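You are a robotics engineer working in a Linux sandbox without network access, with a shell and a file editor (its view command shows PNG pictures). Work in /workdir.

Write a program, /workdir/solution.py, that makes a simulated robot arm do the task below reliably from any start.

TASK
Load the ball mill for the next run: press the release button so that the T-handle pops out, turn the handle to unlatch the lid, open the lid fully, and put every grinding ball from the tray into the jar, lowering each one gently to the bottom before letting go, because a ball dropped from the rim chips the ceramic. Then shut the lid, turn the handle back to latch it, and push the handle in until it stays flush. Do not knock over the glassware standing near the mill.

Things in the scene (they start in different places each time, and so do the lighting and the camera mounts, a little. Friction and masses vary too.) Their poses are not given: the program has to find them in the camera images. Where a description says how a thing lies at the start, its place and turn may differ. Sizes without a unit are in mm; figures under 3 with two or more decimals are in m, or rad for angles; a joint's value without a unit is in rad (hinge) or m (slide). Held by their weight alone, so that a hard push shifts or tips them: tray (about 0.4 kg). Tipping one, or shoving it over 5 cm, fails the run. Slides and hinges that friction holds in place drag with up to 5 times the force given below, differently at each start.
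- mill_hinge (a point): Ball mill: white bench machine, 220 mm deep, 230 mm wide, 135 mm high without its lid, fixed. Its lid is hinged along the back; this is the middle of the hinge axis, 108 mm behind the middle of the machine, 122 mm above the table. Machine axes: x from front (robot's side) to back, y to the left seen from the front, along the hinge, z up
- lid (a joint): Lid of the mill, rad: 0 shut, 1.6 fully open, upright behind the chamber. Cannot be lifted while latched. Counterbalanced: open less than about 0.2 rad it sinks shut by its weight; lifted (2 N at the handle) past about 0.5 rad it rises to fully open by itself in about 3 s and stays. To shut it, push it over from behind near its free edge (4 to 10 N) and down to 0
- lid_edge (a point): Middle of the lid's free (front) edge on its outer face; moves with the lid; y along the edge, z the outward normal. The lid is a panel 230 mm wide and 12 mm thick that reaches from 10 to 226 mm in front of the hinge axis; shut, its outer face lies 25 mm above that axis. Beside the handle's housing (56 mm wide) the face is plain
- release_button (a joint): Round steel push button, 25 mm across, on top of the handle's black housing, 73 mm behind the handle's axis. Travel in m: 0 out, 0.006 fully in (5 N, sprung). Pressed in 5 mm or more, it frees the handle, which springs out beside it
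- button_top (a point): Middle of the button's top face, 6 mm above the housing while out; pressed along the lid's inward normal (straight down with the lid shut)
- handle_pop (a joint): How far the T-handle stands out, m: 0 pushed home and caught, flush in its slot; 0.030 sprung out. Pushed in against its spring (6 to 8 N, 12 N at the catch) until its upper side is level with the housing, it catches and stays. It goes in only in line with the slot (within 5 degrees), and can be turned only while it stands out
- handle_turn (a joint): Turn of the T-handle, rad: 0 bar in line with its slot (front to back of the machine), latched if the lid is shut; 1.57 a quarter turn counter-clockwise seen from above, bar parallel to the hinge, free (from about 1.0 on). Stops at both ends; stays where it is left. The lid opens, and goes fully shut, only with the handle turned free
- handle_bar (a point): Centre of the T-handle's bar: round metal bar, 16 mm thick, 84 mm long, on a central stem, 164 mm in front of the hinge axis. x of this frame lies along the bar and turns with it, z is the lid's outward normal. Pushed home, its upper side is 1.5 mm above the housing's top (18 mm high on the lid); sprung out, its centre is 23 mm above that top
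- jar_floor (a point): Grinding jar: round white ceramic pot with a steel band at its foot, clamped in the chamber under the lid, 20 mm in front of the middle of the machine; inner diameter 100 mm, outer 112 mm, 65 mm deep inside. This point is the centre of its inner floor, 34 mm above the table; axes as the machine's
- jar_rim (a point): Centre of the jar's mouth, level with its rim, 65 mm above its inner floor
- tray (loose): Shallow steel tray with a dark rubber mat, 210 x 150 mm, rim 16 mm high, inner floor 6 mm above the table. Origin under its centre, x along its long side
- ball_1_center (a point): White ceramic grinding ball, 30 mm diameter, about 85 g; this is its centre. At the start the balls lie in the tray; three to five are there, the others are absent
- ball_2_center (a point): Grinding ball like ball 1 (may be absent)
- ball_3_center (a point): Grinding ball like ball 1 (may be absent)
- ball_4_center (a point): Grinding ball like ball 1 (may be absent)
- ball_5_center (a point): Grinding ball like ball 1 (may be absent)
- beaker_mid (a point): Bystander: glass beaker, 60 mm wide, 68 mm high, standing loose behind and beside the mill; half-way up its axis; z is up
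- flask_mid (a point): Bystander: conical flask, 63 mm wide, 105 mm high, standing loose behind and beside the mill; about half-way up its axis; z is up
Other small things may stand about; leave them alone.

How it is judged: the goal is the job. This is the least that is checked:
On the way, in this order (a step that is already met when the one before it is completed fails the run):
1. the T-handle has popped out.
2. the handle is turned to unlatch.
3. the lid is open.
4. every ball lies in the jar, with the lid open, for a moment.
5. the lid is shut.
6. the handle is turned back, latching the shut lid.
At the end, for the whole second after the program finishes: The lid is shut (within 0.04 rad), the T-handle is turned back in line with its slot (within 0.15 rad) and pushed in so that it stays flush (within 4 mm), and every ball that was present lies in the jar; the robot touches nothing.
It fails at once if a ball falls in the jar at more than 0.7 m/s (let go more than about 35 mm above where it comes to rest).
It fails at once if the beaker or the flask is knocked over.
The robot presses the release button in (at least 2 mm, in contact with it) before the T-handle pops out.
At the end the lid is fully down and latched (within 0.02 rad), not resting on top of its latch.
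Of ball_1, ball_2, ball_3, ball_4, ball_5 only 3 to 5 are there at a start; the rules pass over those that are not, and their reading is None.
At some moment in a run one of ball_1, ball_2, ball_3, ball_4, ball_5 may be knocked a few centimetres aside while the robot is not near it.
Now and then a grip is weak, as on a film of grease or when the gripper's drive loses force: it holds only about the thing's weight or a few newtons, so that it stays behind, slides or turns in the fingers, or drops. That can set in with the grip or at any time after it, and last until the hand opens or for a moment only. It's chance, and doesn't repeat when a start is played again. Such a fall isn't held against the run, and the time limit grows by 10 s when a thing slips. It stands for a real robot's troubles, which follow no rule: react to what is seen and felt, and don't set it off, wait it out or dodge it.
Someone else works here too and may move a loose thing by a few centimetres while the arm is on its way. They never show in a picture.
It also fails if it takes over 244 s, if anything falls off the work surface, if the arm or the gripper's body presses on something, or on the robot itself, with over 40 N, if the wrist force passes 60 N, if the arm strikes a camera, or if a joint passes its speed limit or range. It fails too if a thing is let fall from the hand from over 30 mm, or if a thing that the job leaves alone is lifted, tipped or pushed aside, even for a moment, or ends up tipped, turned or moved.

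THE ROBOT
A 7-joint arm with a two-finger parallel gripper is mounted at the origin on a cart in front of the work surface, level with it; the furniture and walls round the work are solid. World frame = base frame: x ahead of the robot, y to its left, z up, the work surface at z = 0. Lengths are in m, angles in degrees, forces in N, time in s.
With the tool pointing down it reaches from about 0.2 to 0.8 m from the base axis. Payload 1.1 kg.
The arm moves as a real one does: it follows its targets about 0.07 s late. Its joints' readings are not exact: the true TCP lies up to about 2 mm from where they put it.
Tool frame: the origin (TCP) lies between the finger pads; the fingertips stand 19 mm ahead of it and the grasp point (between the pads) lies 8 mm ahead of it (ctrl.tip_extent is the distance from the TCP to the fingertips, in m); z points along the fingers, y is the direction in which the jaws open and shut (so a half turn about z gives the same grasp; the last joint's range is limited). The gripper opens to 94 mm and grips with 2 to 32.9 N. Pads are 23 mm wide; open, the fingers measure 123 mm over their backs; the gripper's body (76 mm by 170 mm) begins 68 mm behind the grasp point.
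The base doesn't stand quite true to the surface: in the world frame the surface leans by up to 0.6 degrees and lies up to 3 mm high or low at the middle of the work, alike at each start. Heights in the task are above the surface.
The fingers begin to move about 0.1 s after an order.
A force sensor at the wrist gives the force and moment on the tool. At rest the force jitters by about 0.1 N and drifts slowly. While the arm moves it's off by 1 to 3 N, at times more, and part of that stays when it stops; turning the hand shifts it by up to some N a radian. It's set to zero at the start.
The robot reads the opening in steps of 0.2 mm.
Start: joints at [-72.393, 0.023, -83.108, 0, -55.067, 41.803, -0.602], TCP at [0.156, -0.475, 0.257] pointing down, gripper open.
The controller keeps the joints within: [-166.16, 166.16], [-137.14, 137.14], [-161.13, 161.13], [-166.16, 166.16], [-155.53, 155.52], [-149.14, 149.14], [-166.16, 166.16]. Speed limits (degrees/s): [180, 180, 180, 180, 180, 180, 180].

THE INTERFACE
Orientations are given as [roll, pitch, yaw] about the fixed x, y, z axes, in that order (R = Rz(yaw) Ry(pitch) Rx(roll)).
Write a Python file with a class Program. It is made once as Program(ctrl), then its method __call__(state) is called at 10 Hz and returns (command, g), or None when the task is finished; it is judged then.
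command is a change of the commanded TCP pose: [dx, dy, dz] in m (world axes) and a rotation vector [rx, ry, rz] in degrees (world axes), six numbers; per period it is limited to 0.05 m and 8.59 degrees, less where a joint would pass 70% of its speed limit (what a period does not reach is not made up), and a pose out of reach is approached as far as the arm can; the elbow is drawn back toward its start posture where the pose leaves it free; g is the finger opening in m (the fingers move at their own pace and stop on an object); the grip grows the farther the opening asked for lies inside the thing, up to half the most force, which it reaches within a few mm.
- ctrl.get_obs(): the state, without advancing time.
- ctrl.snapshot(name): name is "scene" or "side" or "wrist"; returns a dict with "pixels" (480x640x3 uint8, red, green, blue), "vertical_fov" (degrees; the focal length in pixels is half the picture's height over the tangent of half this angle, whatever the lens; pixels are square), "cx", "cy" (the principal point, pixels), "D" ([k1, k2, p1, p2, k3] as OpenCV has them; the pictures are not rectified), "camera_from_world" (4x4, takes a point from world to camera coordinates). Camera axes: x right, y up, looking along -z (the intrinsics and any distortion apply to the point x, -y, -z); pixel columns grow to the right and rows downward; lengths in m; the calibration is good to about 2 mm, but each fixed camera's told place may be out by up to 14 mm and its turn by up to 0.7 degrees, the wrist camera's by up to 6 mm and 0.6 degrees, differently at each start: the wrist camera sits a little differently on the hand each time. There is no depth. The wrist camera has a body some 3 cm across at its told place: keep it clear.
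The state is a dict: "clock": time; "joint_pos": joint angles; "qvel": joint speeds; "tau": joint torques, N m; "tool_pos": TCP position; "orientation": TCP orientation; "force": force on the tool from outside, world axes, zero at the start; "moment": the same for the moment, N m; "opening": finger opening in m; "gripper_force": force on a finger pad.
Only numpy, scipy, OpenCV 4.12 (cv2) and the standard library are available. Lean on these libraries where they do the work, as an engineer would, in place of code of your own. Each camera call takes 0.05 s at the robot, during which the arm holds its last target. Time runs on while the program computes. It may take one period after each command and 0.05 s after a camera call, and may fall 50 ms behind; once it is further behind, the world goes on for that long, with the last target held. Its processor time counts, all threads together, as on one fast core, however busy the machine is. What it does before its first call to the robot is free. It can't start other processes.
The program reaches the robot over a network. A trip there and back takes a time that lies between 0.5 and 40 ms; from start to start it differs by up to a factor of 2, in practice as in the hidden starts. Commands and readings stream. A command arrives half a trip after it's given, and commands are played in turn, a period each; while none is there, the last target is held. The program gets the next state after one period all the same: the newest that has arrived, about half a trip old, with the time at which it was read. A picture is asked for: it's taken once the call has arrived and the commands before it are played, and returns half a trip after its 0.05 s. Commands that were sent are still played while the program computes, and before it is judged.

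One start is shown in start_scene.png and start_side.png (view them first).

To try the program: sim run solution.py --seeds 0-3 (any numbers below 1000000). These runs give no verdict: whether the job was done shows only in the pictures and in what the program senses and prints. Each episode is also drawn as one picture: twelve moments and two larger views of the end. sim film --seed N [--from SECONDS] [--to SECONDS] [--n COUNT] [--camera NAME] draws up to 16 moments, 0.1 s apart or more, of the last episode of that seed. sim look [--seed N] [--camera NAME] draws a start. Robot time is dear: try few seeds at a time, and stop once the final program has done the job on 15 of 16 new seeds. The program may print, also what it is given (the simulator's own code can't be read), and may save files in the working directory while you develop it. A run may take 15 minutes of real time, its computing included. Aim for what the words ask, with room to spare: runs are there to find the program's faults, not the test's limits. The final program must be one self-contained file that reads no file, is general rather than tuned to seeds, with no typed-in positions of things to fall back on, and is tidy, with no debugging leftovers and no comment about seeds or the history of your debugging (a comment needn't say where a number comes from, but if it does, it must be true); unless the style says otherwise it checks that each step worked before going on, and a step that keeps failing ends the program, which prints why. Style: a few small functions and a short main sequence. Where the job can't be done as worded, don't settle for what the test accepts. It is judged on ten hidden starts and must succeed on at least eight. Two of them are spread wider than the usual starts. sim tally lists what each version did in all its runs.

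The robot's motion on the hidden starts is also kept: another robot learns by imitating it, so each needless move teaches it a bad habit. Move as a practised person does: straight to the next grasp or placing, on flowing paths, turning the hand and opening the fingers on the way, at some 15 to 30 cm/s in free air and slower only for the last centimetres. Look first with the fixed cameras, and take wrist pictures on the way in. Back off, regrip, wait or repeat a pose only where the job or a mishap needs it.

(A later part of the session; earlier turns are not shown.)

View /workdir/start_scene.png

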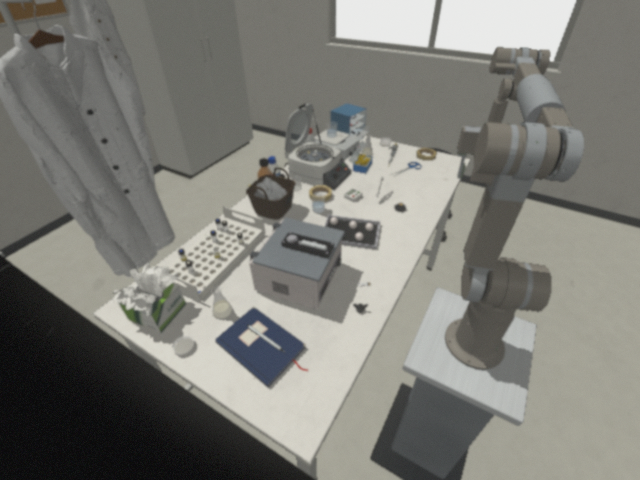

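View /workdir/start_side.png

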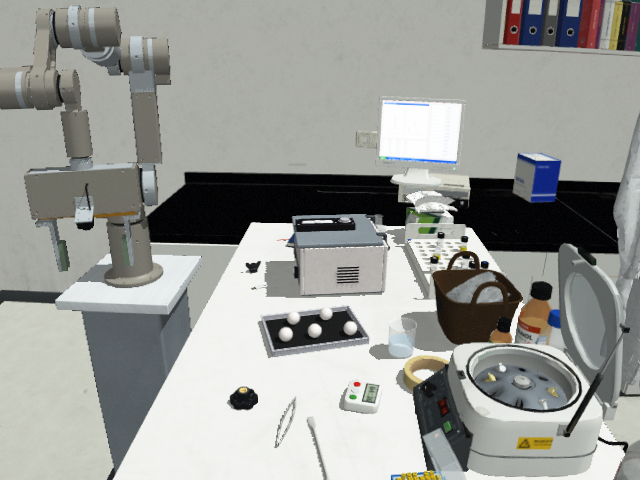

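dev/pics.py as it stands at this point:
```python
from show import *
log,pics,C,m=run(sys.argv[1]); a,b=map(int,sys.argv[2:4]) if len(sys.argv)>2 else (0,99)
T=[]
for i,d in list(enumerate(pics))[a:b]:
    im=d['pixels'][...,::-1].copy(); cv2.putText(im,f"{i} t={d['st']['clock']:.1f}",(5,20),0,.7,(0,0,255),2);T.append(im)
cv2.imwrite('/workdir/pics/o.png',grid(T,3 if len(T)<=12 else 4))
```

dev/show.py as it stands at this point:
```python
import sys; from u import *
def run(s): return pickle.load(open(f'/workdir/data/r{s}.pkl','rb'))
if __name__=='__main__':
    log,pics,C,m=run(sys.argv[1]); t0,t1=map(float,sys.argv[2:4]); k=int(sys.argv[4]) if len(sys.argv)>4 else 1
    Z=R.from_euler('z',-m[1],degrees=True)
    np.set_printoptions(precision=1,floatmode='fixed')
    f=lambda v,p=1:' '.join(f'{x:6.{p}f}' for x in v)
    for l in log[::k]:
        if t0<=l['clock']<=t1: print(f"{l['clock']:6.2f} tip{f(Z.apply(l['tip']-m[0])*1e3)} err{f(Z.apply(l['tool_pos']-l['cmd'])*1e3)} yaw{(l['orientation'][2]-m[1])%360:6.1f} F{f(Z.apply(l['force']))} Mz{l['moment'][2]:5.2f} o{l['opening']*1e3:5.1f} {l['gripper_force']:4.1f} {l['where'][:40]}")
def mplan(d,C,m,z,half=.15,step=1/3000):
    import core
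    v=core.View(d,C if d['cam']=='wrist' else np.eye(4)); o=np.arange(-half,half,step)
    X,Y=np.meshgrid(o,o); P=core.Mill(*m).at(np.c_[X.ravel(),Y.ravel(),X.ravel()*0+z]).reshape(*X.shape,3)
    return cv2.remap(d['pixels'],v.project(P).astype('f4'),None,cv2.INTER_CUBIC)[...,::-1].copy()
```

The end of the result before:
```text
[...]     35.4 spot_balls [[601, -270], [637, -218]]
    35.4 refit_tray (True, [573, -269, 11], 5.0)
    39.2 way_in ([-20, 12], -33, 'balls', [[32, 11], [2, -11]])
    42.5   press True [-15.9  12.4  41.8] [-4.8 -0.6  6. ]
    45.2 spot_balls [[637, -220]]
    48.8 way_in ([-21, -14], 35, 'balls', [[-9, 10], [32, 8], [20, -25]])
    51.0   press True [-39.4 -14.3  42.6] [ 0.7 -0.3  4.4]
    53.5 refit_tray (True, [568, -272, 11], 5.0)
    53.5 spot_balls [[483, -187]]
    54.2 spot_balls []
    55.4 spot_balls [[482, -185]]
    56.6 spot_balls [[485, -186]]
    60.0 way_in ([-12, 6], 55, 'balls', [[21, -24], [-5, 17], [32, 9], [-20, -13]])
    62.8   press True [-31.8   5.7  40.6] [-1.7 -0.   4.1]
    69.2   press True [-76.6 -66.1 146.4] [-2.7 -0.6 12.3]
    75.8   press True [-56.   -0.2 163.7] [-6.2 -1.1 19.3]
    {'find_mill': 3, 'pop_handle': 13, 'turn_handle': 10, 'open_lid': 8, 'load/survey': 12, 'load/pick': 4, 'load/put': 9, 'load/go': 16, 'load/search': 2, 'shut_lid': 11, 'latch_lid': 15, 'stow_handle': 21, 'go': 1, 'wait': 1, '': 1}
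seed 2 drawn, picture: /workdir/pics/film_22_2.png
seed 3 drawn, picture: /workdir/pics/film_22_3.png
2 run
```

View /workdir/pics/film_22_3.png

```bash
cd /workdir/dev; python3 pics.py 3 9 25; python3 show.py 3 30.5 36.5| cut -c1-140; python3 show.py 2 8 12 | cut -c1-140; python3 show.py 2 54 70 | cut -c1-140
```

View /workdir/pics/o.png

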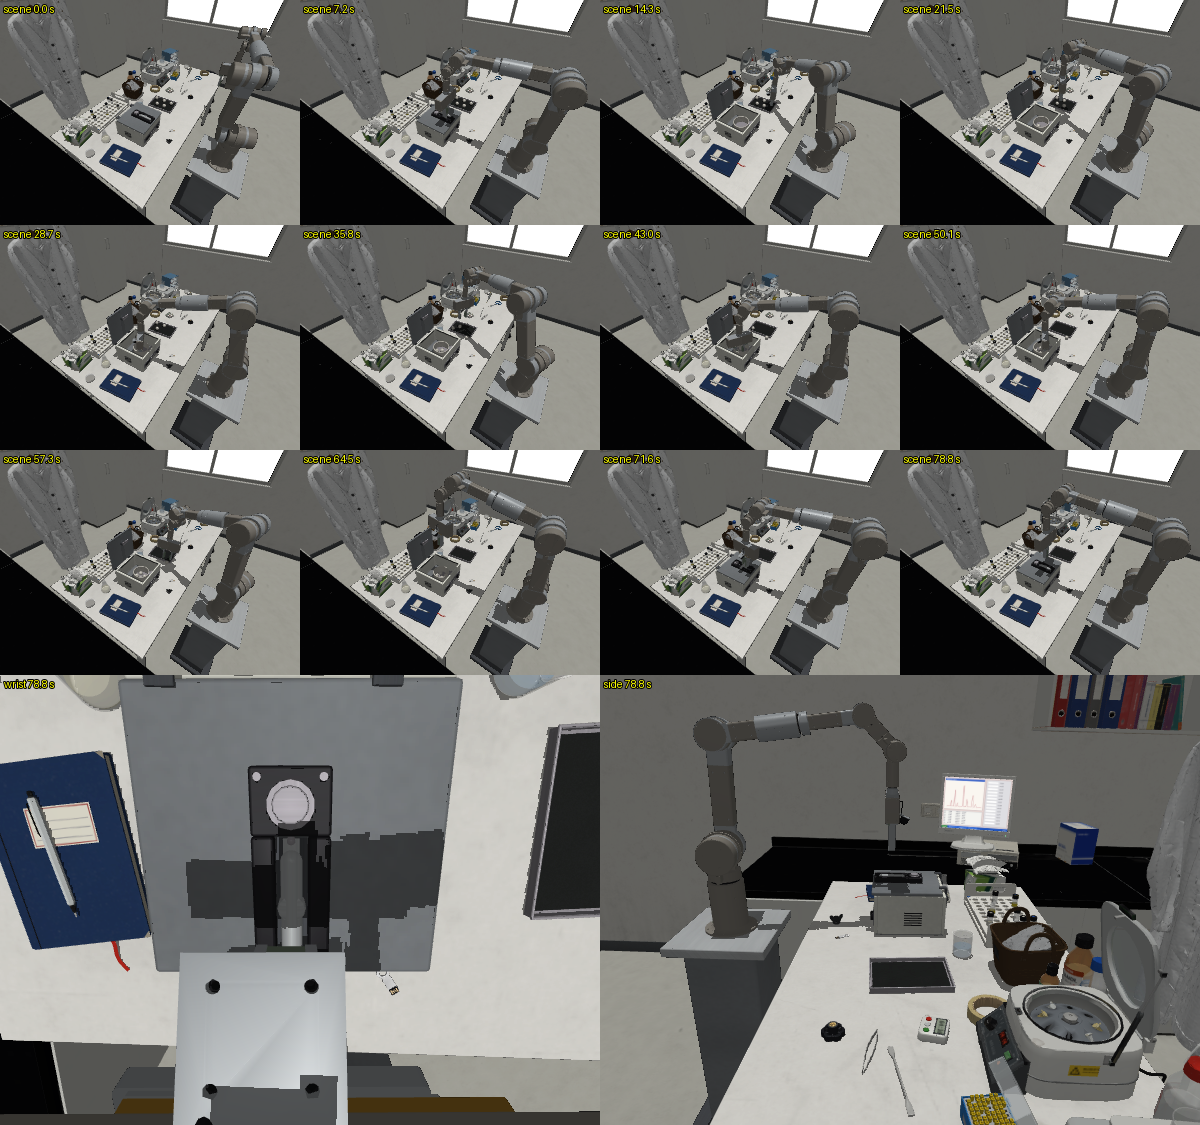

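```text
 30.52 tip -37.6 -212.4  174.8 err  -5.1   43.3    6.3 yaw 174.5 F   0.0    0.2   -1.8 Mz 0.00 o 42.0  0.0 load/pick/go
 30.62 tip -35.8 -238.4  175.0 err  -5.8   43.4    6.4 yaw 170.0 F  -0.7   -2.5    0.4 Mz 0.01 o 42.0  0.0 load/pick/go
 30.72 tip -33.5 -264.4  175.1 err  -6.0   43.4    6.4 yaw 165.5 F   0.3    0.0    1.8 Mz-0.00 o 42.0  0.0 load/pick/go
 30.82 tip -30.9 -290.4  175.3 err  -5.7   41.5    8.4 yaw 161.0 F   0.1    0.8    1.7 Mz 0.01 o 42.0  0.0 load/pick/go
 30.92 tip -28.2 -315.9  175.0 err  -5.0   35.9   14.1 yaw 156.4 F   0.7   -1.3    0.2 Mz 0.00 o 42.0  0.0 load/pick/go
 31.02 tip -25.7 -339.0  172.0 err  -4.3   26.8   23.2 yaw 151.9 F   0.3    1.3    0.7 Mz 0.01 o 42.0  0.0 load/pick/go
 31.18 tip -24.2 -357.6  162.7 err  -4.7   16.2   31.6 yaw 147.3 F  -0.7    0.8    1.0 Mz 0.01 o 42.0  0.0 load/pick/go
 31.27 tip -22.1 -368.5  149.9 err  -5.5    9.7   39.8 yaw 143.6 F  -0.9    0.7   -0.4 Mz-0.00 o 42.0  0.0 load/pick/go
 31.38 tip -17.7 -377.0  133.7 err  -4.7    4.0   44.7 yaw 140.7 F   1.8   -0.3   -0.3 Mz-0.01 o 42.0  0.0 load/pick/until
 31.48 tip -13.0 -381.8  113.9 err  -3.6    1.7   43.1 yaw 138.8 F  -0.1    0.0   -1.0 Mz 0.00 o 42.0  0.0 load/pick/until
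 31.57 tip -10.1 -383.6   90.0 err  -3.3    1.7   34.0 yaw 138.0 F   0.2   -1.1    0.4 Mz-0.01 o 42.0  0.0 load/pick/until
 31.68 tip  -8.1 -384.8   68.8 err  -2.5    1.3   24.4 yaw 137.8 F   0.7    1.0   -0.3 Mz 0.00 o 42.0  0.0 load/pick/until
 31.77 tip  -6.2 -385.9   53.2 err  -1.0    0.5   18.2 yaw 137.7 F  -0.4   -1.1   -0.8 Mz 0.00 o 42.0  0.0 load/pick/until
 31.88 tip  -5.1 -386.5   42.0 err   0.0   -0.1   14.7 yaw 137.7 F  -0.0    0.4   -1.7 Mz-0.01 o 42.0  0.0 load/pick/until
 31.98 tip  -4.8 -386.7   33.2 err   0.3   -0.3   12.2 yaw 137.7 F  -0.2   -0.5   -0.4 Mz 0.00 o 42.0  0.0 load/pick/until
 32.08 tip  -4.9 -386.6   26.0 err   0.2   -0.2    9.2 yaw 137.7 F  -0.2   -0.3   -0.5 Mz-0.00 o 42.0  0.0 load/pick/until
 32.17 tip  -5.0 -386.6   20.4 err   0.2   -0.2    5.7 yaw 137.7 F  -0.6    0.0   -0.3 Mz 0.01 o 42.0  0.0 load/pick/until
 32.27 tip  -5.1 -386.6   16.8 err   0.1   -0.1    2.8 yaw 137.7 F   0.1    0.1   -0.5 Mz 0.00 o 42.0  0.0 load/pick/wait
 32.38 tip  -5.0 -386.6   15.2 err   0.1   -0.2    1.2 yaw 137.7 F  -0.9   -0.5   -0.5 Mz 0.00 o 42.0  0.0 load/pick/wait
 32.48 tip  -4.9 -386.7   15.0 err   0.3   -0.2    1.0 yaw 137.7 F  -0.7   -0.6   -0.4 Mz-0.01 o 29.5  4.6 load/pick/wait
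 32.58 tip  -4.8 -386.7   15.0 err   0.3   -0.3    0.5 yaw 137.7 F  -0.6   -0.4   -0.4 Mz 0.01 o 29.1 16.4 load/put/until
 32.67 tip  -4.8 -386.7   15.0 err   0.3   -0.3   -1.0 yaw 137.7 F  -0.7   -0.3   -0.4 Mz 0.01 o 29.1 16.4 load/put/until
 32.77 tip  -4.8 -386.7   15.0 err   0.3   -0.3   -5.7 yaw 137.7 F  -0.7   -0.2   -0.4 Mz 0.01 o 29.1 16.5 load/put/until
 32.88 tip  -4.8 -386.7   15.0 err   0.4   -0.9  -15.0 yaw 137.7 F  -0.4   -0.5   -0.5 Mz 0.01 o 29.1 16.4 load/put/until
 32.98 tip  -8.4 -384.6   16.3 err  -2.5   -2.0  -27.4 yaw 137.7 F  -0.8   -0.9   -2.0 Mz-0.00 o 29.1 16.4 load/put/until
 33.08 tip -10.1 -383.6   27.0 err  -2.8   -8.8  -33.1 yaw 137.8 F  -0.3   -0.1   -1.9 Mz 0.00 o 29.1 16.5 load/put/until
 33.17 tip -10.1 -383.2   45.8 err  -0.6  -22.0  -30.3 yaw 137.9 F  -1.3   -1.1   -2.1 Mz 0.00 o 29.1 16.5 load/put/until
 33.27 tip  -9.3 -376.4   67.3 err   3.3  -34.1  -23.0 yaw 138.3 F  -0.1   -1.3   -0.5 Mz-0.00 o 29.1 16.5 load/put/until
 33.38 tip  -8.4 -362.8   87.0 err   7.7  -42.9  -15.4 yaw 138.7 F  -0.1   -2.0   -0.4 Mz 0.00 o 29.1 16.4 load/put/until
 33.48 tip -12.1 -342.2  100.9 err   8.1  -46.1  -12.6 yaw 139.2 F  -0.3   -1.1    0.4 Mz 0.01 o 29.1 16.4 load/put/until
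 33.58 tip -16.9 -318.5  112.4 err   7.4  -46.1  -12.2 yaw 139.7 F   1.0   -1.5   -0.1 Mz-0.00 o 29.3  9.5 load/put/until
 33.67 tip -20.6 -294.4  123.7 err   0.5    0.8   -1.9 yaw 140.3 F   1.7    1.0   -1.5 Mz 0.00 o 24.6  0.0 load/survey/look_down_on/go
 33.77 tip -21.6 -283.6  132.3 err   1.5   14.0    1.1 yaw 141.3 F   1.0    0.7   -0.6 Mz 0.00 o 20.6  0.0 load/survey/look_down_on/go
 33.88 tip -22.0 -293.2  133.0 err   5.2    8.9   -9.4 yaw 142.3 F  -0.3    0.2   -0.9 Mz-0.01 o 20.0  0.0 load/survey/look_down_on/go
 33.98 tip -24.1 -297.2  136.3 err   9.1   11.7  -23.0 yaw 144.5 F   0.2    0.1   -0.8 Mz 0.00 o 20.0  0.0 load/survey/look_down_on/go
 34.08 tip -29.5 -301.6  146.3 err  11.2   15.7  -33.6 yaw 148.1 F   0.9   -0.8   -1.1 Mz-0.01 o 20.0  0.0 load/survey/look_down_on/go
 34.17 tip -35.6 -309.0  164.6 err  13.1   17.4  -37.8 yaw 152.9 F   0.8   -1.0   -1.0 Mz-0.00 o 20.0  0.0 load/survey/look_down_on/go
 34.27 tip -42.8 -317.9  186.6 err  13.9   17.7  -38.3 yaw 158.5 F   0.1    0.4   -1.6 Mz-0.01 o 20.0  0.0 load/survey/look_down_on/go
 34.38 tip -50.5 -327.3  209.6 err  13.4   16.6  -35.9 yaw 164.4 F  -1.3   -1.0   -1.1 Mz-0.01 o 20.0  0.0 load/survey/look_down_on/wait
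 34.48 tip -58.1 -336.5  231.8 err  11.8   14.3  -30.6 yaw 170.1 F  -1.2    0.9   -0.0 Mz-0.01 o 20.0  0.0 load/survey/look_down_on/wait
 34.58 tip -64.8 -344.6  251.5 err   7.9   10.3  -20.3 yaw 175.1 F   0.2   -0.7   -0.8 Mz 0.00 o 20.0  0.0 load/pick/go
 34.78 tip -70.8 -350.8  265.9 err   0.2    5.3   -6.1 yaw 179.1 F  -0.6   -0.0   -1.6 Mz 0.01 o 20.0  0.0 load/pick/go
 34.88 tip -71.8 -354.2  273.0 err  -7.6    0.5   10.1 yaw 180.4 F   0.1   -0.1    0.6 Mz 0.01 o 32.7  0.0 load/pick/go
 34.98 tip -70.6 -355.4  273.9 err -17.4   -4.0   27.4 yaw 179.7 F   0.1   -0.0    0.6 Mz 0.00 o 40.8  0.0 load/pick/go
 35.08 tip -63.7 -357.4  265.3 err -24.1  -10.1   38.8 yaw 176.7 F  -1.9   -0.5    0.0 Mz-0.00 o 41.8  0.0 load/pick/go
 35.18 tip -50.9 -355.9  249.7 err -25.0  -12.7   45.4 yaw 172.6 F  -1.7   -0.6   -0.0 Mz-0.00 o 42.0  0.0 load/pick/go
 35.28 tip -37.1 -352.0  228.5 err -22.6  -12.3   47.2 yaw 167.9 F  -1.6    1.0   -0.9 Mz 0.02 o 42.0  0.0 load/pick/go
 35.38 tip -23.9 -348.1  205.5 err -17.8  -10.3   47.8 yaw 162.9 F   0.5    1.2    0.2 Mz 0.00 o 42.0  0.0 load/pick/go
 35.59 tip -12.0 -344.6  181.6 err -12.1   -6.3   47.8 yaw 157.9 F  -0.8   -0.3    2.3 Mz 0.01 o 42.0  0.0 load/pick/go
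 35.69 tip  -3.6 -343.7  159.8 err  -9.1   -2.6   49.4 yaw 154.0 F   2.2    0.8    0.5 Mz 0.01 o 42.0  0.0 load/pick/go
 35.79 tip   1.5 -344.1  134.0 err  -9.2    1.3   44.9 yaw 150.8 F   1.4   -0.8   -0.2 Mz-0.00 o 42.0  0.0 load/pick/until
 35.89 tip   7.0 -346.8  110.7 err  -8.8    2.9   40.0 yaw 148.8 F  -0.7    0.1   -0.9 Mz-0.00 o 42.0  0.0 load/pick/until
 35.99 tip  12.8 -349.7   89.8 err  -6.9    3.3   33.7 yaw 148.0 F   0.4    0.3    1.3 Mz-0.00 o 42.0  0.0 load/pick/until
 36.09 tip  16.5 -351.6   70.3 err  -5.1    3.0   25.8 yaw 147.8 F   0.7    2.9    1.2 Mz-0.00 o 42.0  0.0 load/pick/until
 36.19 tip  19.7 -353.2   54.3 err  -2.5    2.0   19.3 yaw 147.8 F   0.4    1.3    0.1 Mz 0.00 o 42.0  0.0 load/pick/until
 36.29 tip  22.5 -354.6   43.6 err   0.3    0.5   16.3 yaw 147.8 F   0.1    0.2    0.2 Mz-0.01 o 42.0  0.0 load/pick/until
 36.39 tip  25.1 -355.9   36.4 err   2.8   -0.7   15.4 yaw 147.8 F   0.1   -0.3   -1.4 Mz-0.00 o 42.0  0.0 load/pick/until
 36.49 tip  24.6 -355.7   28.6 err   2.3   -0.5   11.8 yaw 147.8 F  -0.9   -1.4    0.3 Mz 0.00 o 42.0  0.0 load/pick/until
  8.01 tip -55.5   -0.1  179.8 err   0.3    0.5    0.8 yaw 241.3 F   2.8   -3.0    0.6 Mz-0.44 o 15.8 16.6 turn_handle/until
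  8.11 tip -55.5   -0.1  179.8 err   0.1    0.6    0.8 yaw 248.3 F   4.9   -3.5    0.9 Mz-0.42 o 15.8 16.6 turn_handle/until
  8.21 tip -55.4   -0.1  179.8 err   0.0    0.9    0.8 yaw 255.0 F   3.8   -4.4   -1.5 Mz-0.42 o 15.8 16.6 turn_handle/until
  8.31 tip -55.4   -0.2  179.8 err  -0.1    0.9    0.8 yaw 260.9 F   4.5   -2.5   -2.2 Mz-0.41 o 15.8 16.6 turn_handle/until
  8.41 tip -55.4   -0.2  179.8 err  -0.4    1.1    0.8 yaw 265.4 F   5.9   -3.3   -1.8 Mz-0.42 o 15.8 16.6 turn_handle/until
  8.51 tip -55.3   -0.2  179.8 err  -0.7    1.3    0.8 yaw 268.3 F   6.0   -3.8   -2.2 Mz-0.40 o 15.8 16.6 turn_handle/until
  8.61 tip -55.3   -0.2  179.8 err  -1.4    1.5    0.2 yaw 269.6 F   6.0   -3.8   -2.7 Mz-0.39 o 15.8 16.6 open_lid/until
  8.71 tip -55.3   -0.2  179.8 err  -2.7    1.7   -1.8 yaw 270.1 F   5.7   -3.9   -2.4 Mz-0.39 o 15.8 16.6 open_lid/until
  8.81 tip -55.2   -0.2  180.2 err  -5.2    2.0   -5.1 yaw 270.2 F   7.3   -4.3   -4.7 Mz-0.38 o 15.8 16.6 open_lid/until
  8.91 tip -54.2   -0.4  182.6 err  -7.5    1.7   -8.3 yaw 270.3 F   4.2    2.0   -4.4 Mz-0.34 o 15.8 16.6 open_lid/until
  9.01 tip -52.3   -0.4  186.9 err  -9.4    1.8  -10.8 yaw 270.4 F  -0.0    1.8   -3.7 Mz-0.30 o 15.8 16.5 open_lid/until
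  9.11 tip -49.5   -0.4  193.0 err -11.0    1.8  -12.1 yaw 270.4 F  -1.1    2.0   -3.2 Mz-0.26 o 15.8 16.5 open_lid/until
  9.21 tip -46.0   -0.3  199.9 err -12.2    1.8  -12.3 yaw 270.3 F  -0.9    2.7   -4.5 Mz-0.26 o 15.8 16.5 open_lid/until
  9.31 tip -41.9   -0.3  207.2 err -13.2    1.8  -12.0 yaw 270.3 F  -2.2    2.5   -2.0 Mz-0.26 o 15.8 16.5 open_lid/until
  9.41 tip -37.4   -0.2  214.3 err -14.0    1.8  -11.6 yaw 270.3 F  -3.4    3.2   -1.1 Mz-0.27 o 15.8 16.5 open_lid/until
  9.51 tip -32.4   -0.1  221.4 err -14.7    1.9  -10.9 yaw 270.3 F  -4.2    0.8   -1.7 Mz-0.28 o 15.8 16.5 open_lid/until
  9.61 tip -27.1   -0.1  228.3 err -15.4    2.0  -10.3 yaw 270.3 F  -3.5    1.4   -1.0 Mz-0.28 o 15.8 16.5 open_lid/until
  9.71 tip -21.6   -0.0  234.8 err -16.3    2.0   -9.6 yaw 270.3 F  -1.6    1.8   -1.3 Mz-0.29 o 15.8 16.5 open_lid/until
  9.81 tip -16.1    0.0  240.9 err -17.3    2.1   -9.1 yaw 270.3 F  -1.7    2.4   -2.9 Mz-0.33 o 15.8 16.5 open_lid/until
  9.91 tip -10.0    0.1  246.7 err -17.5    2.1   -8.1 yaw 270.3 F  -2.3    2.1   -1.3 Mz-0.31 o 15.8 16.5 open_lid/until
 10.01 tip  -3.6    0.2  252.3 err -16.1    2.0   -6.4 yaw 270.3 F  -4.1    3.4    1.1 Mz-0.33 o 15.8 16.5 open_lid/until
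 10.11 tip   2.4    0.3  257.1 err -13.6    2.1   -4.1 yaw 270.3 F  -2.8    2.1    0.9 Mz-0.32 o 15.8 16.5 open_lid/until
 10.21 tip   7.3    0.3  260.7 err -10.3    2.1   -1.7 yaw 270.3 F  -3.3    2.2    2.3 Mz-0.31 o 15.8 16.5 open_lid/wait
 10.31 tip  11.2    0.3  263.4 err  -5.8    2.1   -1.7 yaw 270.3 F  -4.2    3.1    5.0 Mz-0.34 o 15.8 16.5 open_lid/go
 10.41 tip  17.1   -0.5  264.0 err   3.2    1.3   -7.8 yaw 270.2 F  -0.0   -0.2   -0.0 Mz-0.00 o 28.5  0.0 open_lid/go
 10.51 tip  17.8   -1.0  265.9 err  10.4    0.7  -19.4 yaw 270.2 F   0.2    0.2   -0.3 Mz 0.01 o 45.7  0.2 open_lid/go
 10.61 tip  16.6   -1.2  274.8 err  17.6    2.1  -27.8 yaw 270.0 F   1.4    0.2   -1.3 Mz-0.00 o 49.5  0.2 load/survey/look_down_on/go
 10.71 tip  10.7   -4.8  290.3 err  19.9    3.8  -28.7 yaw 269.5 F   1.2    2.0   -0.2 Mz-0.00 o 49.9  0.2 load/survey/look_down_on/go
 10.81 tip   2.4   -8.5  309.1 err  17.8   10.5  -20.6 yaw 268.3 F  -0.4    0.1    0.0 Mz 0.00 o 49.9  0.0 load/survey/look_down_on/go
 10.91 tip  -5.7  -13.8  325.6 err  12.8   20.9   -6.8 yaw 266.1 F  -0.4   -0.6    1.6 Mz 0.01 o 50.1  0.0 load/survey/look_down_on/go
 11.01 tip -12.2  -22.3  335.0 err   7.7   31.6    5.1 yaw 262.3 F  -0.3    0.3    1.2 Mz 0.01 o 50.1  0.0 load/survey/look_down_on/go
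 11.11 tip -15.5  -38.4  335.9 err   5.3   36.4   11.3 yaw 256.6 F  -3.3    0.5    1.2 Mz 0.01 o 50.1  0.0 load/survey/look_down_on/go
 11.21 tip -17.0  -58.1  331.7 err   4.9   37.6   12.2 yaw 249.9 F   0.3   -0.0    1.4 Mz 0.01 o 50.1  0.0 load/survey/look_down_on/go
 11.31 tip -16.9  -75.7  327.9 err   6.1   40.8   13.6 yaw 243.2 F  -2.6   15.7   14.1 Mz 0.54 o 49.9  7.5 load/survey/look_down_on/go
 11.41 tip -17.1  -95.2  325.3 err   7.0   42.2   16.2 yaw 236.1 F  -0.4    9.4   12.3 Mz 0.31 o 49.9  5.1 load/survey/look_down_on/go
 11.51 tip -19.0 -119.4  317.7 err   6.3   39.0   13.8 yaw 228.6 F  -0.5    0.3   -0.1 Mz 0.00 o 49.9  0.0 load/survey/look_down_on/go
 11.61 tip -21.4 -142.6  309.6 err   5.3   36.8   10.9 yaw 221.3 F  -0.5    0.6   -1.4 Mz 0.01 o 50.1  0.0 load/survey/look_down_on/go
 11.71 tip -23.3 -163.7  304.1 err   4.6   36.6   10.6 yaw 214.1 F  -0.4    1.4    0.2 Mz 0.00 o 50.1  0.0 load/survey/look_down_on/go
 11.81 tip -25.6 -184.6  300.0 err   3.3   34.9   11.2 yaw 207.0 F   0.2   -0.4    1.6 Mz 0.01 o 50.1  0.0 load/survey/look_down_on/wait
 11.91 tip -27.0 -204.9  297.3 err   2.8   30.3   12.4 yaw 200.0 F   0.4    0.3    0.9 Mz-0.00 o 50.1  0.0 load/survey/look_down_on/wait
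 54.05 tip -43.5    5.7   42.1 err   0.5   -0.3  -13.0 yaw 165.0 F   5.8    3.5   -2.8 Mz 0.11 o 35.0  3.4 shut_lid/go
 54.15 tip -43.6    5.8   43.9 err   0.4   -0.2  -21.6 yaw 165.0 F   6.6    4.1   -8.5 Mz 0.13 o 34.8  4.1 shut_lid/go
 54.25 tip -43.8    5.7   51.0 err   0.2   -0.3  -30.6 yaw 165.0 F   7.0    3.9  -10.2 Mz 0.12 o 34.8  4.2 shut_lid/go
 54.35 tip -44.0    5.6   63.1 err  -0.0   -0.4  -39.9 yaw 165.0 F   6.4    3.1   -8.9 Mz 0.11 o 34.8  3.7 shut_lid/go
 54.45 tip -44.4    5.5   81.0 err  -0.7   -0.0  -46.2 yaw 165.0 F   5.6    3.3   -8.2 Mz 0.08 o 34.8  3.1 shut_lid/go
 54.55 tip -46.1    5.0  103.8 err  -3.6    0.8  -47.7 yaw 165.1 F  -2.2   -0.0   -0.2 Mz 0.00 o 35.0  0.0 shut_lid/go
 54.65 tip -46.2    3.9  128.6 err  -6.1    2.3  -44.4 yaw 166.2 F   0.9    2.9   -0.2 Mz 0.01 o 22.4  0.0 shut_lid/go
 54.75 tip -43.6    2.4  152.6 err  -7.3    4.7  -39.2 yaw 168.6 F   0.2    0.6   -0.1 Mz-0.00 o  4.8  0.0 shut_lid/go
 54.85 tip -40.4   -0.6  173.4 err  -8.5    6.5  -35.5 yaw 172.8 F  -0.9   -0.1    0.2 Mz-0.01 o  0.6  0.0 shut_lid/go
 54.95 tip -36.2   -4.8  192.0 err  -9.3    7.5  -33.0 yaw 178.4 F  -1.0   -0.3   -0.0 Mz 0.00 o  0.4  0.0 shut_lid/go
 55.05 tip -31.2   -9.7  211.0 err  -9.3    7.8  -30.1 yaw 185.0 F   0.3    0.1   -1.2 Mz-0.01 o  0.4  0.0 shut_lid/go
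 55.15 tip -25.9  -14.9  228.9 err  -9.7    7.7  -28.1 yaw 192.0 F  -3.3   -2.3    0.3 Mz 0.00 o  0.4  0.0 shut_lid/go
 55.25 tip -20.7  -20.2  245.0 err -11.1    7.4  -27.2 yaw 199.0 F  -0.9   -1.3   -1.0 Mz 0.01 o  0.4  0.0 shut_lid/go
 55.35 tip -14.8  -25.4  260.7 err -13.3    7.0  -26.0 yaw 206.0 F   0.7   -1.0    0.3 Mz 0.00 o  0.4  0.0 shut_lid/go
 55.45 tip  -7.9  -30.5  275.8 err -16.0    6.6  -24.7 yaw 213.0 F   0.9    1.3   -1.5 Mz-0.01 o  0.4  0.0 shut_lid/go
 55.55 tip  -0.5  -35.5  289.7 err -19.3    6.1  -23.9 yaw 220.0 F  -0.1    0.1   -0.4 Mz-0.00 o  0.4  0.0 shut_lid/go
 55.65 tip   8.8  -40.2  303.0 err -21.0    5.8  -23.6 yaw 226.9 F  -1.8   -0.1   -2.1 Mz-0.01 o  0.4  0.0 shut_lid/go
 55.75 tip  19.8  -44.7  316.1 err -21.1    5.8  -23.5 yaw 233.9 F  -0.3   -0.1    0.1 Mz-0.01 o  0.4  0.0 shut_lid/go
 55.85 tip  31.0  -49.2  328.9 err -21.0    5.7  -23.6 yaw 240.9 F  -1.2    1.3    1.6 Mz-0.00 o  0.4  0.0 shut_lid/go
 55.95 tip  42.2  -53.6  341.9 err -21.6    5.3  -22.5 yaw 247.9 F  -2.0    1.2    1.0 Mz-0.01 o  0.4  0.0 shut_lid/go
 56.05 tip  53.7  -58.0  354.6 err -23.4    4.3  -19.2 yaw 254.7 F  -1.4   -0.4   -1.8 Mz-0.01 o  0.4  0.0 shut_lid/go
 56.15 tip  66.2  -61.9  366.0 err -26.3    2.7  -13.8 yaw 260.6 F   0.2    1.0    1.1 Mz-0.00 o  0.4  0.0 shut_lid/go
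 56.25 tip  80.3  -64.8  374.7 err -29.7    0.8   -7.6 yaw 265.1 F  -1.2    0.2   -1.5 Mz-0.00 o  0.4  0.0 shut_lid/go
 56.35 tip  96.6  -66.7  379.6 err -32.1   -0.7   -2.5 yaw 267.9 F  -0.4   -1.1   -0.0 Mz 0.00 o  0.4  0.0 shut_lid/go
< truncated lines 123-127 >
...2   -1.7   21.8 yaw 269.8 F   0.4    0.5   -0.6 Mz-0.01 o  0.4  0.0 shut_lid/until
 56.95 tip 172.5  -67.6  341.7 err   7.0   -1.5   16.4 yaw 269.8 F   0.8   -0.0   -0.9 Mz 0.01 o  0.4  0.0 shut_lid/until
 57.05 tip 171.0  -67.6  327.8 err  11.2   -1.6    6.5 yaw 269.8 F   0.3    0.4   -0.4 Mz-0.00 o  0.4  0.0 shut_lid/until
 57.15 tip 165.8  -68.0  320.4 err  12.7   -1.9   -0.3 yaw 269.8 F  -0.6    0.3   -1.0 Mz-0.00 o  0.4  0.0 shut_lid/until
 57.25 tip 159.8  -68.3  318.1 err  14.5   -2.3   -3.6 yaw 269.8 F  -0.1   -0.3   -0.2 Mz 0.00 o  0.4  0.0 shut_lid/until
 57.35 tip 155.4  -68.5  318.5 err  19.1   -2.5   -4.0 yaw 269.8 F   7.4    1.2   -3.4 Mz-0.03 o  0.4  3.0 shut_lid/until
 57.45 tip 148.2  -68.6  319.4 err  23.0   -2.6   -3.4 yaw 269.9 F   5.7    6.9   -2.8 Mz-0.07 o  0.4  3.2 shut_lid/until
 57.55 tip 139.0  -68.8  320.4 err  27.0   -2.9   -2.0 yaw 269.8 F   6.8    6.8   -2.5 Mz-0.06 o  0.4  3.6 shut_lid/until
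 57.65 tip 128.1  -69.1  321.1 err  30.5   -3.1    0.1 yaw 269.8 F   7.2    7.3   -0.8 Mz-0.08 o  0.4  3.8 shut_lid/until
 57.75 tip 114.8  -69.8  321.2 err  32.1   -3.8    2.6 yaw 269.7 F   6.0    6.8   -0.8 Mz-0.08 o  0.4  3.8 shut_lid/until
 57.85 tip 100.3  -70.7  320.3 err  32.3   -4.7    5.3 yaw 269.6 F   5.9    7.3    1.3 Mz-0.06 o  0.4  3.7 shut_lid/until
 57.95 tip  85.3  -71.0  318.2 err  31.7   -5.1    7.9 yaw 269.6 F   5.9    6.6    2.1 Mz-0.05 o  0.4  3.5 shut_lid/until
 58.05 tip  70.5  -71.1  314.8 err  30.9   -5.2   10.2 yaw 269.5 F   6.1    4.7    2.5 Mz-0.04 o  0.4  3.4 shut_lid/until
 58.15 tip  55.9  -71.2  310.2 err  29.9   -5.3   12.5 yaw 269.5 F   4.5    4.7    4.3 Mz-0.05 o  0.4  3.2 shut_lid/until
 58.25 tip  41.6  -71.3  304.5 err  28.6   -5.3   14.6 yaw 269.5 F   4.1    2.4    4.8 Mz-0.03 o  0.4  3.1 shut_lid/until
 58.35 tip  27.7  -71.4  297.7 err  27.0   -5.4   16.5 yaw 269.5 F   1.5    3.3    7.7 Mz-0.03 o  0.4  3.0 shut_lid/until
 58.45 tip  14.2  -71.4  289.7 err  25.2   -5.5   18.2 yaw 269.5 F   2.2    1.5    8.5 Mz-0.03 o  0.4  2.9 shut_lid/until
 58.55 tip   1.3  -71.5  280.6 err  23.3   -5.6   19.7 yaw 269.5 F  -0.2    1.2    8.4 Mz-0.02 o  0.4  2.7 shut_lid/until
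 58.65 tip -10.7  -71.6  270.5 err  21.4   -5.7   20.8 yaw 269.5 F  -0.7    1.0    7.5 Mz-0.00 o  0.4  2.6 shut_lid/until
 58.75 tip -21.9  -71.7  259.4 err  19.5   -5.8   21.8 yaw 269.5 F  -2.8   -0.3    7.3 Mz 0.01 o  0.4  2.4 shut_lid/until
 58.85 tip -31.9  -71.8  247.5 err  17.7   -5.8   22.6 yaw 269.4 F  -2.5    0.8    5.6 Mz 0.00 o  0.4  2.3 shut_lid/until
 58.95 tip -41.1  -71.8  234.9 err  15.9   -5.8   23.3 yaw 269.4 F  -2.3    0.1    4.9 Mz 0.01 o  0.4  2.0 shut_lid/until
 59.05 tip -49.3  -71.7  221.7 err  13.8   -5.8   23.2 yaw 269.4 F  -1.5   -1.8    4.2 Mz 0.02 o  0.4  1.8 shut_lid/until
 59.15 tip -56.4  -71.7  208.2 err  11.5   -5.8   21.8 yaw 269.4 F  -2.3   -1.5    3.5 Mz 0.02 o  0.4  1.6 shut_lid/until
 59.25 tip -62.2  -71.8  195.1 err   9.0   -5.8   19.0 yaw 269.4 F  -0.5   -2.0    2.8 Mz 0.04 o  0.4  1.3 shut_lid/until
 59.35 tip -66.9  -71.7  183.2 err   6.7   -5.7   15.5 yaw 269.4 F   0.9   -2.0    1.6 Mz 0.03 o  0.4  1.0 shut_lid/until
 59.45 tip -71.4  -70.4  173.1 err   3.8   -4.4   11.9 yaw 269.6 F   0.7   -0.7    1.0 Mz 0.03 o  0.4  0.7 shut_lid/until
 59.55 tip -74.2  -68.8  165.2 err   2.0   -2.9    8.9 yaw 269.8 F  -0.5   -0.9    1.4 Mz 0.02 o  0.4  0.5 shut_lid/until
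 59.65 tip -75.8  -67.7  159.4 err   1.0   -1.7    6.3 yaw 269.9 F  -0.3   -1.1    0.3 Mz 0.01 o  0.4  0.3 shut_lid/until
 59.75 tip -76.8  -67.0  155.3 err   0.4   -1.0    3.8 yaw 270.0 F  -0.6   -0.7    0.1 Mz 0.01 o  0.4  0.2 shut_lid/until
 59.85 tip -77.2  -66.7  152.9 err   0.0   -0.7    3.5 yaw 270.0 F  -0.6   -0.3    0.3 Mz-0.00 o  0.4  0.0 shut_lid/_press/press
 59.95 tip -77.2  -66.5  151.5 err   0.0   -0.5    3.8 yaw 270.0 F  -0.5    0.4    0.3 Mz-0.00 o  0.4  0.1 shut_lid/_press/press
 60.05 tip -77.0  -66.5  150.1 err   0.2   -0.5    4.1 yaw 270.0 F  -0.8    0.5   -0.2 Mz-0.00 o  0.4  0.0 shut_lid/_press/press
 60.15 tip -76.8  -66.4  148.9 err   0.3   -0.4    4.7 yaw 270.0 F  -1.3    0.2    0.1 Mz-0.01 o  0.4  0.0 shut_lid/_press/press
 60.25 tip -76.7  -66.4  147.8 err   0.5   -0.4    5.2 yaw 270.0 F  -0.9   -0.0   -0.0 Mz 0.00 o  0.4  0.0 shut_lid/_press/press
 60.35 tip -76.6  -66.4  146.9 err   0.5   -0.4    5.2 yaw 270.0 F  -2.1   -0.2    5.6 Mz-0.01 o  0.4  2.8 shut_lid/_press/press
 60.45 tip -76.6  -66.4  146.8 err   0.5   -0.4    3.5 yaw 270.0 F  -3.4   -0.1    9.4 Mz-0.01 o  0.4  4.6 latch_lid/go
 60.55 tip -76.6  -66.4  146.7 err   0.5   -0.4   -1.2 yaw 270.0 F  -3.9   -0.2    9.8 Mz-0.01 o  0.4  4.9 latch_lid/go
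 60.65 tip -76.6  -66.4  146.7 err  -0.4   -0.6   -9.2 yaw 270.0 F  -3.8   -0.0    9.7 Mz-0.02 o  0.4  4.9 latch_lid/go
 60.75 tip -77.0  -66.4  148.3 err  -3.3   -1.1  -17.4 yaw 270.0 F  -0.1    0.0   -0.2 Mz-0.01 o  0.4  0.0 latch_lid/go
 60.85 tip -76.9  -66.4  156.6 err  -7.6   -1.9  -17.7 yaw 270.0 F  -0.8    0.1   -0.7 Mz-0.00 o 13.1  0.0 latch_lid/wait
 60.95 tip -71.9  -65.9  169.4 err  -8.0   -3.3  -10.5 yaw 270.0 F  -1.1    0.3    0.5 Mz-0.01 o 32.5  0.0 latch_lid/grip_bar/go
 61.05 tip -66.2  -64.4  178.5 err  -6.8   -5.2   -3.6 yaw 270.0 F  -0.5   -0.1   -0.2 Mz 0.01 o 42.6  0.0 latch_lid/grip_bar/go
 61.15 tip -61.8  -62.0  182.4 err  -4.9   -8.4    0.2 yaw 270.0 F   0.6   -0.0   -0.3 Mz 0.00 o 43.8  0.0 latch_lid/grip_bar/go
 61.25 tip -59.4  -57.9  182.9 err  -3.3  -12.3    0.9 yaw 270.0 F  -0.2    0.5   -0.0 Mz-0.00 o 44.0  0.0 latch_lid/grip_bar/go
 61.35 tip -57.7  -51.5  182.3 err  -1.6  -15.3    0.9 yaw 269.9 F  -0.5    0.1   -0.6 Mz-0.00 o 44.0  0.0 latch_lid/grip_bar/go
 61.45 tip -56.7  -42.9  182.0 err  -0.6  -17.1    1.3 yaw 270.0 F  -0.6   -0.7   -0.5 Mz-0.00 o 44.0  0.0 latch_lid/grip_bar/go
 61.55 tip -56.4  -32.9  181.6 err  -0.4  -16.5    1.6 yaw 270.0 F  -0.1    0.0    0.2 Mz 0.00 o 44.0  0.0 latch_lid/grip_bar/wait
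 61.65 tip -56.2  -22.6  181.2 err  -0.2  -14.0    1.6 yaw 270.0 F   0.1   -0.1   -0.4 Mz 0.01 o 44.0  0.0 latch_lid/grip_bar/wait
 61.75 tip -56.1  -13.6  180.6 err  -0.1  -10.1    1.4 yaw 270.0 F  -0.9    0.7   -0.3 Mz-0.00 o 44.0  0.0 latch_lid/grip_bar/wait
 61.85 tip -56.0   -6.6  180.1 err  -0.0   -5.8    1.1 yaw 270.1 F  -0.1    0.5    0.3 Mz-0.00 o 44.0  0.0 latch_lid/grip_bar/wait
 61.95 tip -56.0   -2.4  179.9 err   0.0   -2.4    0.9 yaw 270.1 F  -0.6   -0.0    0.1 Mz 0.00 o 44.0  0.0 latch_lid/grip_bar/wait
 62.05 tip -56.0   -0.6  179.8 err   0.0   -0.6    0.8 yaw 270.1 F  -0.2    0.4   -0.4 Mz 0.00 o 44.0  0.0 latch_lid/grip_bar/wait
 62.15 tip -55.9   -0.3  179.8 err   0.1   -0.3    0.8 yaw 270.0 F  -0.2    0.3   -0.1 Mz-0.01 o 31.5  0.0 latch_lid/grip_bar/wait
 62.25 tip -55.1   -0.2  180.0 err   0.9   -0.2    1.0 yaw 270.0 F   1.8   -1.8   -2.8 Mz-0.14 o 15.8 16.4 latch_lid/grip_bar/wait
 62.35 tip -55.1   -0.2  180.0 err   0.9   -0.2    1.0 yaw 270.0 F   1.2   -1.6   -1.7 Mz-0.15 o 15.8 16.4 latch_lid/turn_handle/until
 62.45 tip -55.1   -0.2  180.0 err   0.9   -0.2    1.0 yaw 269.8 F   1.2   -1.5   -1.5 Mz-0.07 o 15.8 16.4 latch_lid/turn_handle/until
 62.55 tip -55.1   -0.1  180.0 err   0.9   -0.2    1.0 yaw 268.8 F   0.9   -1.3   -1.0 Mz 0.28 o 15.8 16.5 latch_lid/turn_handle/until
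 62.65 tip -55.1   -0.1  180.0 err   0.9   -0.1    1.0 yaw 266.4 F   0.2   -0.7   -1.8 Mz 0.40 o 15.8 16.6 latch_lid/turn_handle/until
 62.75 tip -55.1   -0.1  180.0 err   0.9   -0.2    1.0 yaw 262.3 F   0.4   -1.1   -1.4 Mz 0.40 o 15.8 16.6 latch_lid/turn_handle/until
 62.85 tip -55.1   -0.1  180.0 err   0.8   -0.1    1.0 yaw 256.6 F   0.8   -0.4   -0.9 Mz 0.41 o 15.8 16.6 latch_lid/turn_handle/until
 62.95 tip -55.2   -0.1  180.0 err   0.8   -0.2    1.0 yaw 250.0 F  -0.0    2.0   -0.6 Mz 0.42 o 15.8 16.6 latch_lid/turn_handle/until
 63.05 tip -55.2   -0.1  180.0 err   0.7   -0.1    1.0 yaw 242.9 F   0.7    1.5    0.0 Mz 0.41 o 15.8 16.6 latch_lid/turn_handle/until
 63.15 tip -55.3   -0.1  180.0 err   0.7   -0.1    1.0 yaw 235.9 F   0.9    0.1    0.8 Mz 0.42 o 15.8 16.6 latch_lid/turn_handle/until
 63.25 tip -55.4   -0.1  180.0 err   0.6   -0.1    1.0 yaw 228.9 F  -1.0    0.9    0.4 Mz 0.42 o 15.8 16.6 latch_lid/turn_handle/until
 63.35 tip -55.5   -0.1  180.0 err   0.5   -0.1    1.0 yaw 221.8 F  -1.0    1.1   -0.4 Mz 0.41 o 15.8 16.6 latch_lid/turn_handle/until
 63.45 tip -55.5   -0.1  179.9 err   0.5   -0.1    0.9 yaw 214.8 F   0.1    2.0    1.3 Mz 0.42 o 15.8 16.6 latch_lid/turn_handle/until
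 63.55 tip -55.5    0.0  179.9 err   0.4   -0.0    0.9 yaw 207.7 F   1.3    2.5    0.0 Mz 0.41 o 15.8 16.6 latch_lid/turn_handle/until
 63.65 tip -55.6    0.0  179.9 err   0.4   -0.0    0.9 yaw 200.7 F   0.9    2.8   -0.0 Mz 0.42 o 15.8 16.6 latch_lid/turn_handle/until
 63.75 tip -55.6    0.1  179.9 err   0.4   -0.2    0.9 yaw 193.9 F  -0.5    4.1   -0.6 Mz 0.42 o 15.8 16.6 latch_lid/turn_handle/until
 63.85 tip -55.7    0.3  179.9 err   0.3    0.0    0.9 yaw 187.9 F  -0.1    1.5   -0.6 Mz 0.41 o 15.8 16.6 latch_lid/turn_handle/until
 63.95 tip -55.7    0.4  179.9 err   0.3    0.1    0.9 yaw 183.3 F   0.4   -0.2   -0.1 Mz 0.40 o 15.8 16.6 latch_lid/turn_handle/until
 64.05 tip -55.7    0.4  179.9 err   0.3    0.2    0.9 yaw 180.5 F   0.4   -0.5   -0.2 Mz 0.40 o 15.8 16.6 latch_lid/turn_handle/until
 64.15 tip -55.7    0.4  179.8 err   0.3    0.2    0.8 yaw 179.0 F   0.5   -0.6    0.6 Mz 0.39 o 15.8 16.6 stow_handle/wait
 64.25 tip -55.7    0.5  180.0 err   0.3    0.3    0.2 yaw 178.6 F   1.0   -1.0   -1.3 Mz 0.44 o 15.8 16.7 stow_handle/go
 64.35 tip -55.9    0.6  180.3 err   0.1    0.4   -2.0 yaw 178.4 F  -0.4    0.1   -0.2 Mz 0.00 o 24.0  0.0 stow_handle/go
 64.45 tip -55.6    0.8  181.3 err   0.4    0.6   -5.8 yaw 178.4 F   0.2    0.1   -0.1 Mz-0.01 o 25.7  0.0 stow_handle/go
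 64.55 tip -55.6    0.8  183.8 err   0.4    0.7   -9.7 yaw 178.6 F  -0.4   -0.3   -0.6 Mz-0.01 o 25.9  0.0 stow_handle/wait
 64.65 tip -56.0    0.7  188.3 err   0.1    0.7  -11.7 yaw 179.0 F   0.2    0.6   -0.5 Mz 0.01 o 25.9  0.0 stow_handle/wait
 64.75 tip -56.0    0.4  193.8 err   0.1    0.4  -11.0 yaw 179.3 F   0.3    0.1    0.1 Mz 0.02 o 25.9  0.0 stow_handle/wait
 64.85 tip -55.8    0.0  200.2 err   0.3    0.0   -7.0 yaw 179.7 F  -0.3    0.9    0.3 Mz-0.00 o 25.9  0.0 stow_handle/wait
 64.95 tip -55.5    0.0  205.4 err   0.5    0.0   -2.2 yaw 179.9 F  -0.3   -0.0    0.3 Mz-0.01 o 25.9  0.0 stow_handle/until
 65.05 tip -55.5   -0.1  207.8 err   0.4   -0.1    1.3 yaw 180.0 F   0.0   -0.0   -0.1 Mz 0.00 o 13.5  0.0 stow_handle/until
 65.15 tip -55.6   -0.1  208.2 err   0.3   -0.1    3.8 yaw 180.0 F   0.1    0.3   -0.2 Mz-0.00 o  1.8  0.0 stow_handle/until
 65.25 tip -55.6   -0.2  208.2 err   0.3   -0.2    7.1 yaw 180.0 F   0.0    0.4   -0.3 Mz-0.01 o  0.4  0.0 stow_handle/until
 65.35 tip -54.6    0.1  207.8 err   1.3    0.1   10.7 yaw 180.0 F  -0.5    0.2    0.2 Mz 0.01 o  0.4  0.0 stow_handle/until
 65.45 tip -55.6   -0.2  204.0 err   0.3   -0.2   11.2 yaw 180.0 F   0.0   -1.0   -0.5 Mz-0.00 o  0.4  0.0 stow_handle/until
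 65.55 tip -55.9   -0.2  199.3 err   0.0   -0.3   10.8 yaw 180.0 F  -0.9    0.1   -0.5 Mz 0.00 o  0.4  0.0 stow_handle/until
 65.65 tip -55.8   -0.2  195.0 err   0.1   -0.3   10.8 yaw 180.0 F  -0.3    0.5   -0.1 Mz-0.01 o  0.4  0.0 stow_handle/until
 65.75 tip -55.8   -0.2  191.8 err   0.1   -0.2   11.9 yaw 180.0 F  -1.0    0.7    5.9 Mz 0.03 o  0.4  2.8 stow_handle/until
 65.85 tip -55.8   -0.2  187.3 err   0.0   -0.3   11.4 yaw 180.0 F  -1.3   -0.2    5.9 Mz 0.00 o  0.4  3.0 stow_handle/until
 65.95 tip -55.9   -0.3  183.0 err   0.0   -0.3   10.3 yaw 180.0 F  -1.0   -0.2    6.0 Mz 0.02 o  0.4  3.1 stow_handle/until
 66.05 tip -55.9   -0.3  179.2 err   0.0   -0.3    8.8 yaw 180.0 F  -1.6   -0.5    5.6 Mz 0.01 o  0.4  3.2 stow_handle/until
 66.15 tip -55.9   -0.3  176.4 err   0.0   -0.3    9.0 yaw 180.0 F  -1.6   -0.7    6.6 Mz 0.00 o  0.4  3.3 stow_handle/_press/press
 66.25 tip -56.0   -0.3  174.1 err  -0.1   -0.3    9.1 yaw 180.0 F  -3.0   -1.2    9.2 Mz 0.01 o  0.4  5.0 stow_handle/_press/press
 66.35 tip -56.1   -0.3  172.5 err  -0.2   -0.3    8.4 yaw 180.0 F  -5.0   -0.9   15.8 Mz 0.02 o  0.4  7.9 stow_handle/_press/press
 66.45 tip -56.0   -0.3  170.9 err  -0.1   -0.3    8.1 yaw 180.0 F  -4.8   -1.0   13.6 Mz 0.02 o  0.4  6.9 stow_handle/_press/press
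 66.55 tip -56.0   -0.3  169.8 err  -0.1   -0.3    8.7 yaw 180.0 F  -3.8   -0.8   11.0 Mz 0.00 o  0.4  5.4 stow_handle/_press/press
 66.65 tip -55.9   -0.3  167.4 err   0.0   -0.3    8.3 yaw 180.0 F  -1.9   -0.8    5.7 Mz 0.01 o  0.4  3.1 stow_handle/_press/press
 66.75 tip -55.9   -0.3  165.0 err   0.0   -0.3    7.9 yaw 180.0 F  -2.2   -0.8    7.2 Mz 0.02 o  0.4  3.7 stow_handle/_press/press
 66.85 tip -55.9   -0.3  164.0 err  -0.0   -0.3    7.9 yaw 180.0 F  -4.4   -1.0   15.3 Mz-0.01 o  0.4  7.6 stow_handle/_press/press
 66.95 tip -55.9   -0.3  163.8 err  -0.0   -0.3    7.0 yaw 180.0 F  -6.1   -1.2   20.0 Mz-0.02 o  0.4 10.2 stow_handle/go
 67.05 tip -55.9   -0.3  163.8 err  -0.1   -0.3    4.5 yaw 180.0 F  -6.5   -1.1   21.0 Mz-0.02 o  0.4 10.6 stow_handle/go
 67.15 tip -56.0   -0.3  163.7 err  -0.1   -0.3   -0.3 yaw 180.0 F  -6.4   -1.1   21.0 Mz-0.02 o  0.4 10.6 stow_handle/go
 67.25 tip -56.0   -0.3  163.8 err  -0.1   -0.3   -7.4 yaw 180.0 F  -3.6   -0.6   17.4 Mz 0.00 o  0.4  8.9 stow_handle/go
 67.35 tip -55.9   -0.3  165.3 err  -0.0   -0.3  -14.7 yaw 180.0 F   0.4   -0.5    3.0 Mz 0.00 o  0.4  1.7 stow_handle/go
 67.45 tip -57.3   -0.6  169.8 err  -1.3   -0.6  -19.9 yaw 180.0 F  -0.7   -0.1   -1.7 Mz-0.00 o  0.4  0.0 stow_handle/go
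 67.55 tip -57.3   -0.6  178.9 err  -1.2   -0.6  -20.5 yaw 180.0 F  -0.0    0.4   -1.5 Mz-0.00 o  0.4  0.0 stow_handle/go
 67.65 tip -56.3   -0.4  190.8 err  -0.3   -0.4  -18.2 yaw 180.0 F  -0.1   -0.5   -0.4 Mz 0.00 o  0.4  0.0 stow_handle/go
 67.75 tip -55.8   -0.3  202.3 err   0.2   -0.3  -15.5 yaw 180.0 F   0.1   -0.8   -1.3 Mz 0.01 o  0.4  0.0 stow_handle/until
 67.85 tip -55.6   -0.2  212.6 err  -0.0   -0.0   -1.5 yaw 180.0 F   0.5    0.7   -0.2 Mz 0.00 o  0.4  0.0 go
 67.95 tip -54.7   -0.0  218.4 err   0.9    0.2   -0.1 yaw 180.0 F   0.5    0.2    0.7 Mz 0.01 o  0.4  0.0 go
 68.05 tip -54.8   -0.0  218.3 err   0.9    0.1   -7.6 yaw 180.0 F  -0.1    0.2   -0.1 Mz-0.00 o  0.4  0.0 wait
 68.15 tip -56.5   -0.4  220.7 err  -0.6   -0.3  -14.0 yaw 180.0 F  -0.3   -0.5   -0.3 Mz-0.01 o  0.4  0.0 wait
 68.25 tip -56.3   -0.4  228.4 err  -0.4   -0.3  -13.7 yaw 180.0 F   1.5    0.9    0.3 Mz-0.01 o  0.4  0.0 wait
 68.35 tip -55.7   -0.2  238.0 err   0.3   -0.2   -8.5 yaw 180.0 F   0.7   -0.0    0.2 Mz-0.00 o  0.4  0.0 wait
 68.45 tip -55.4   -0.2  245.1 err   0.6   -0.2   -2.9 yaw 180.0 F   0.2    0.1   -0.4 Mz-0.01 o  0.4  0.0 wait
 68.55 tip -55.4   -0.2  248.5 err   0.5   -0.2    0.5 yaw 180.0 F   0.1    0.1    0.0 Mz-0.01 o  0.4  0.0 wait
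 68.65 tip -55.7   -0.3  249.0 err   0.2   -0.3    1.0 yaw 180.0 F  -0.1    0.4   -0.0 Mz-0.01 o  0.4  0.0
```

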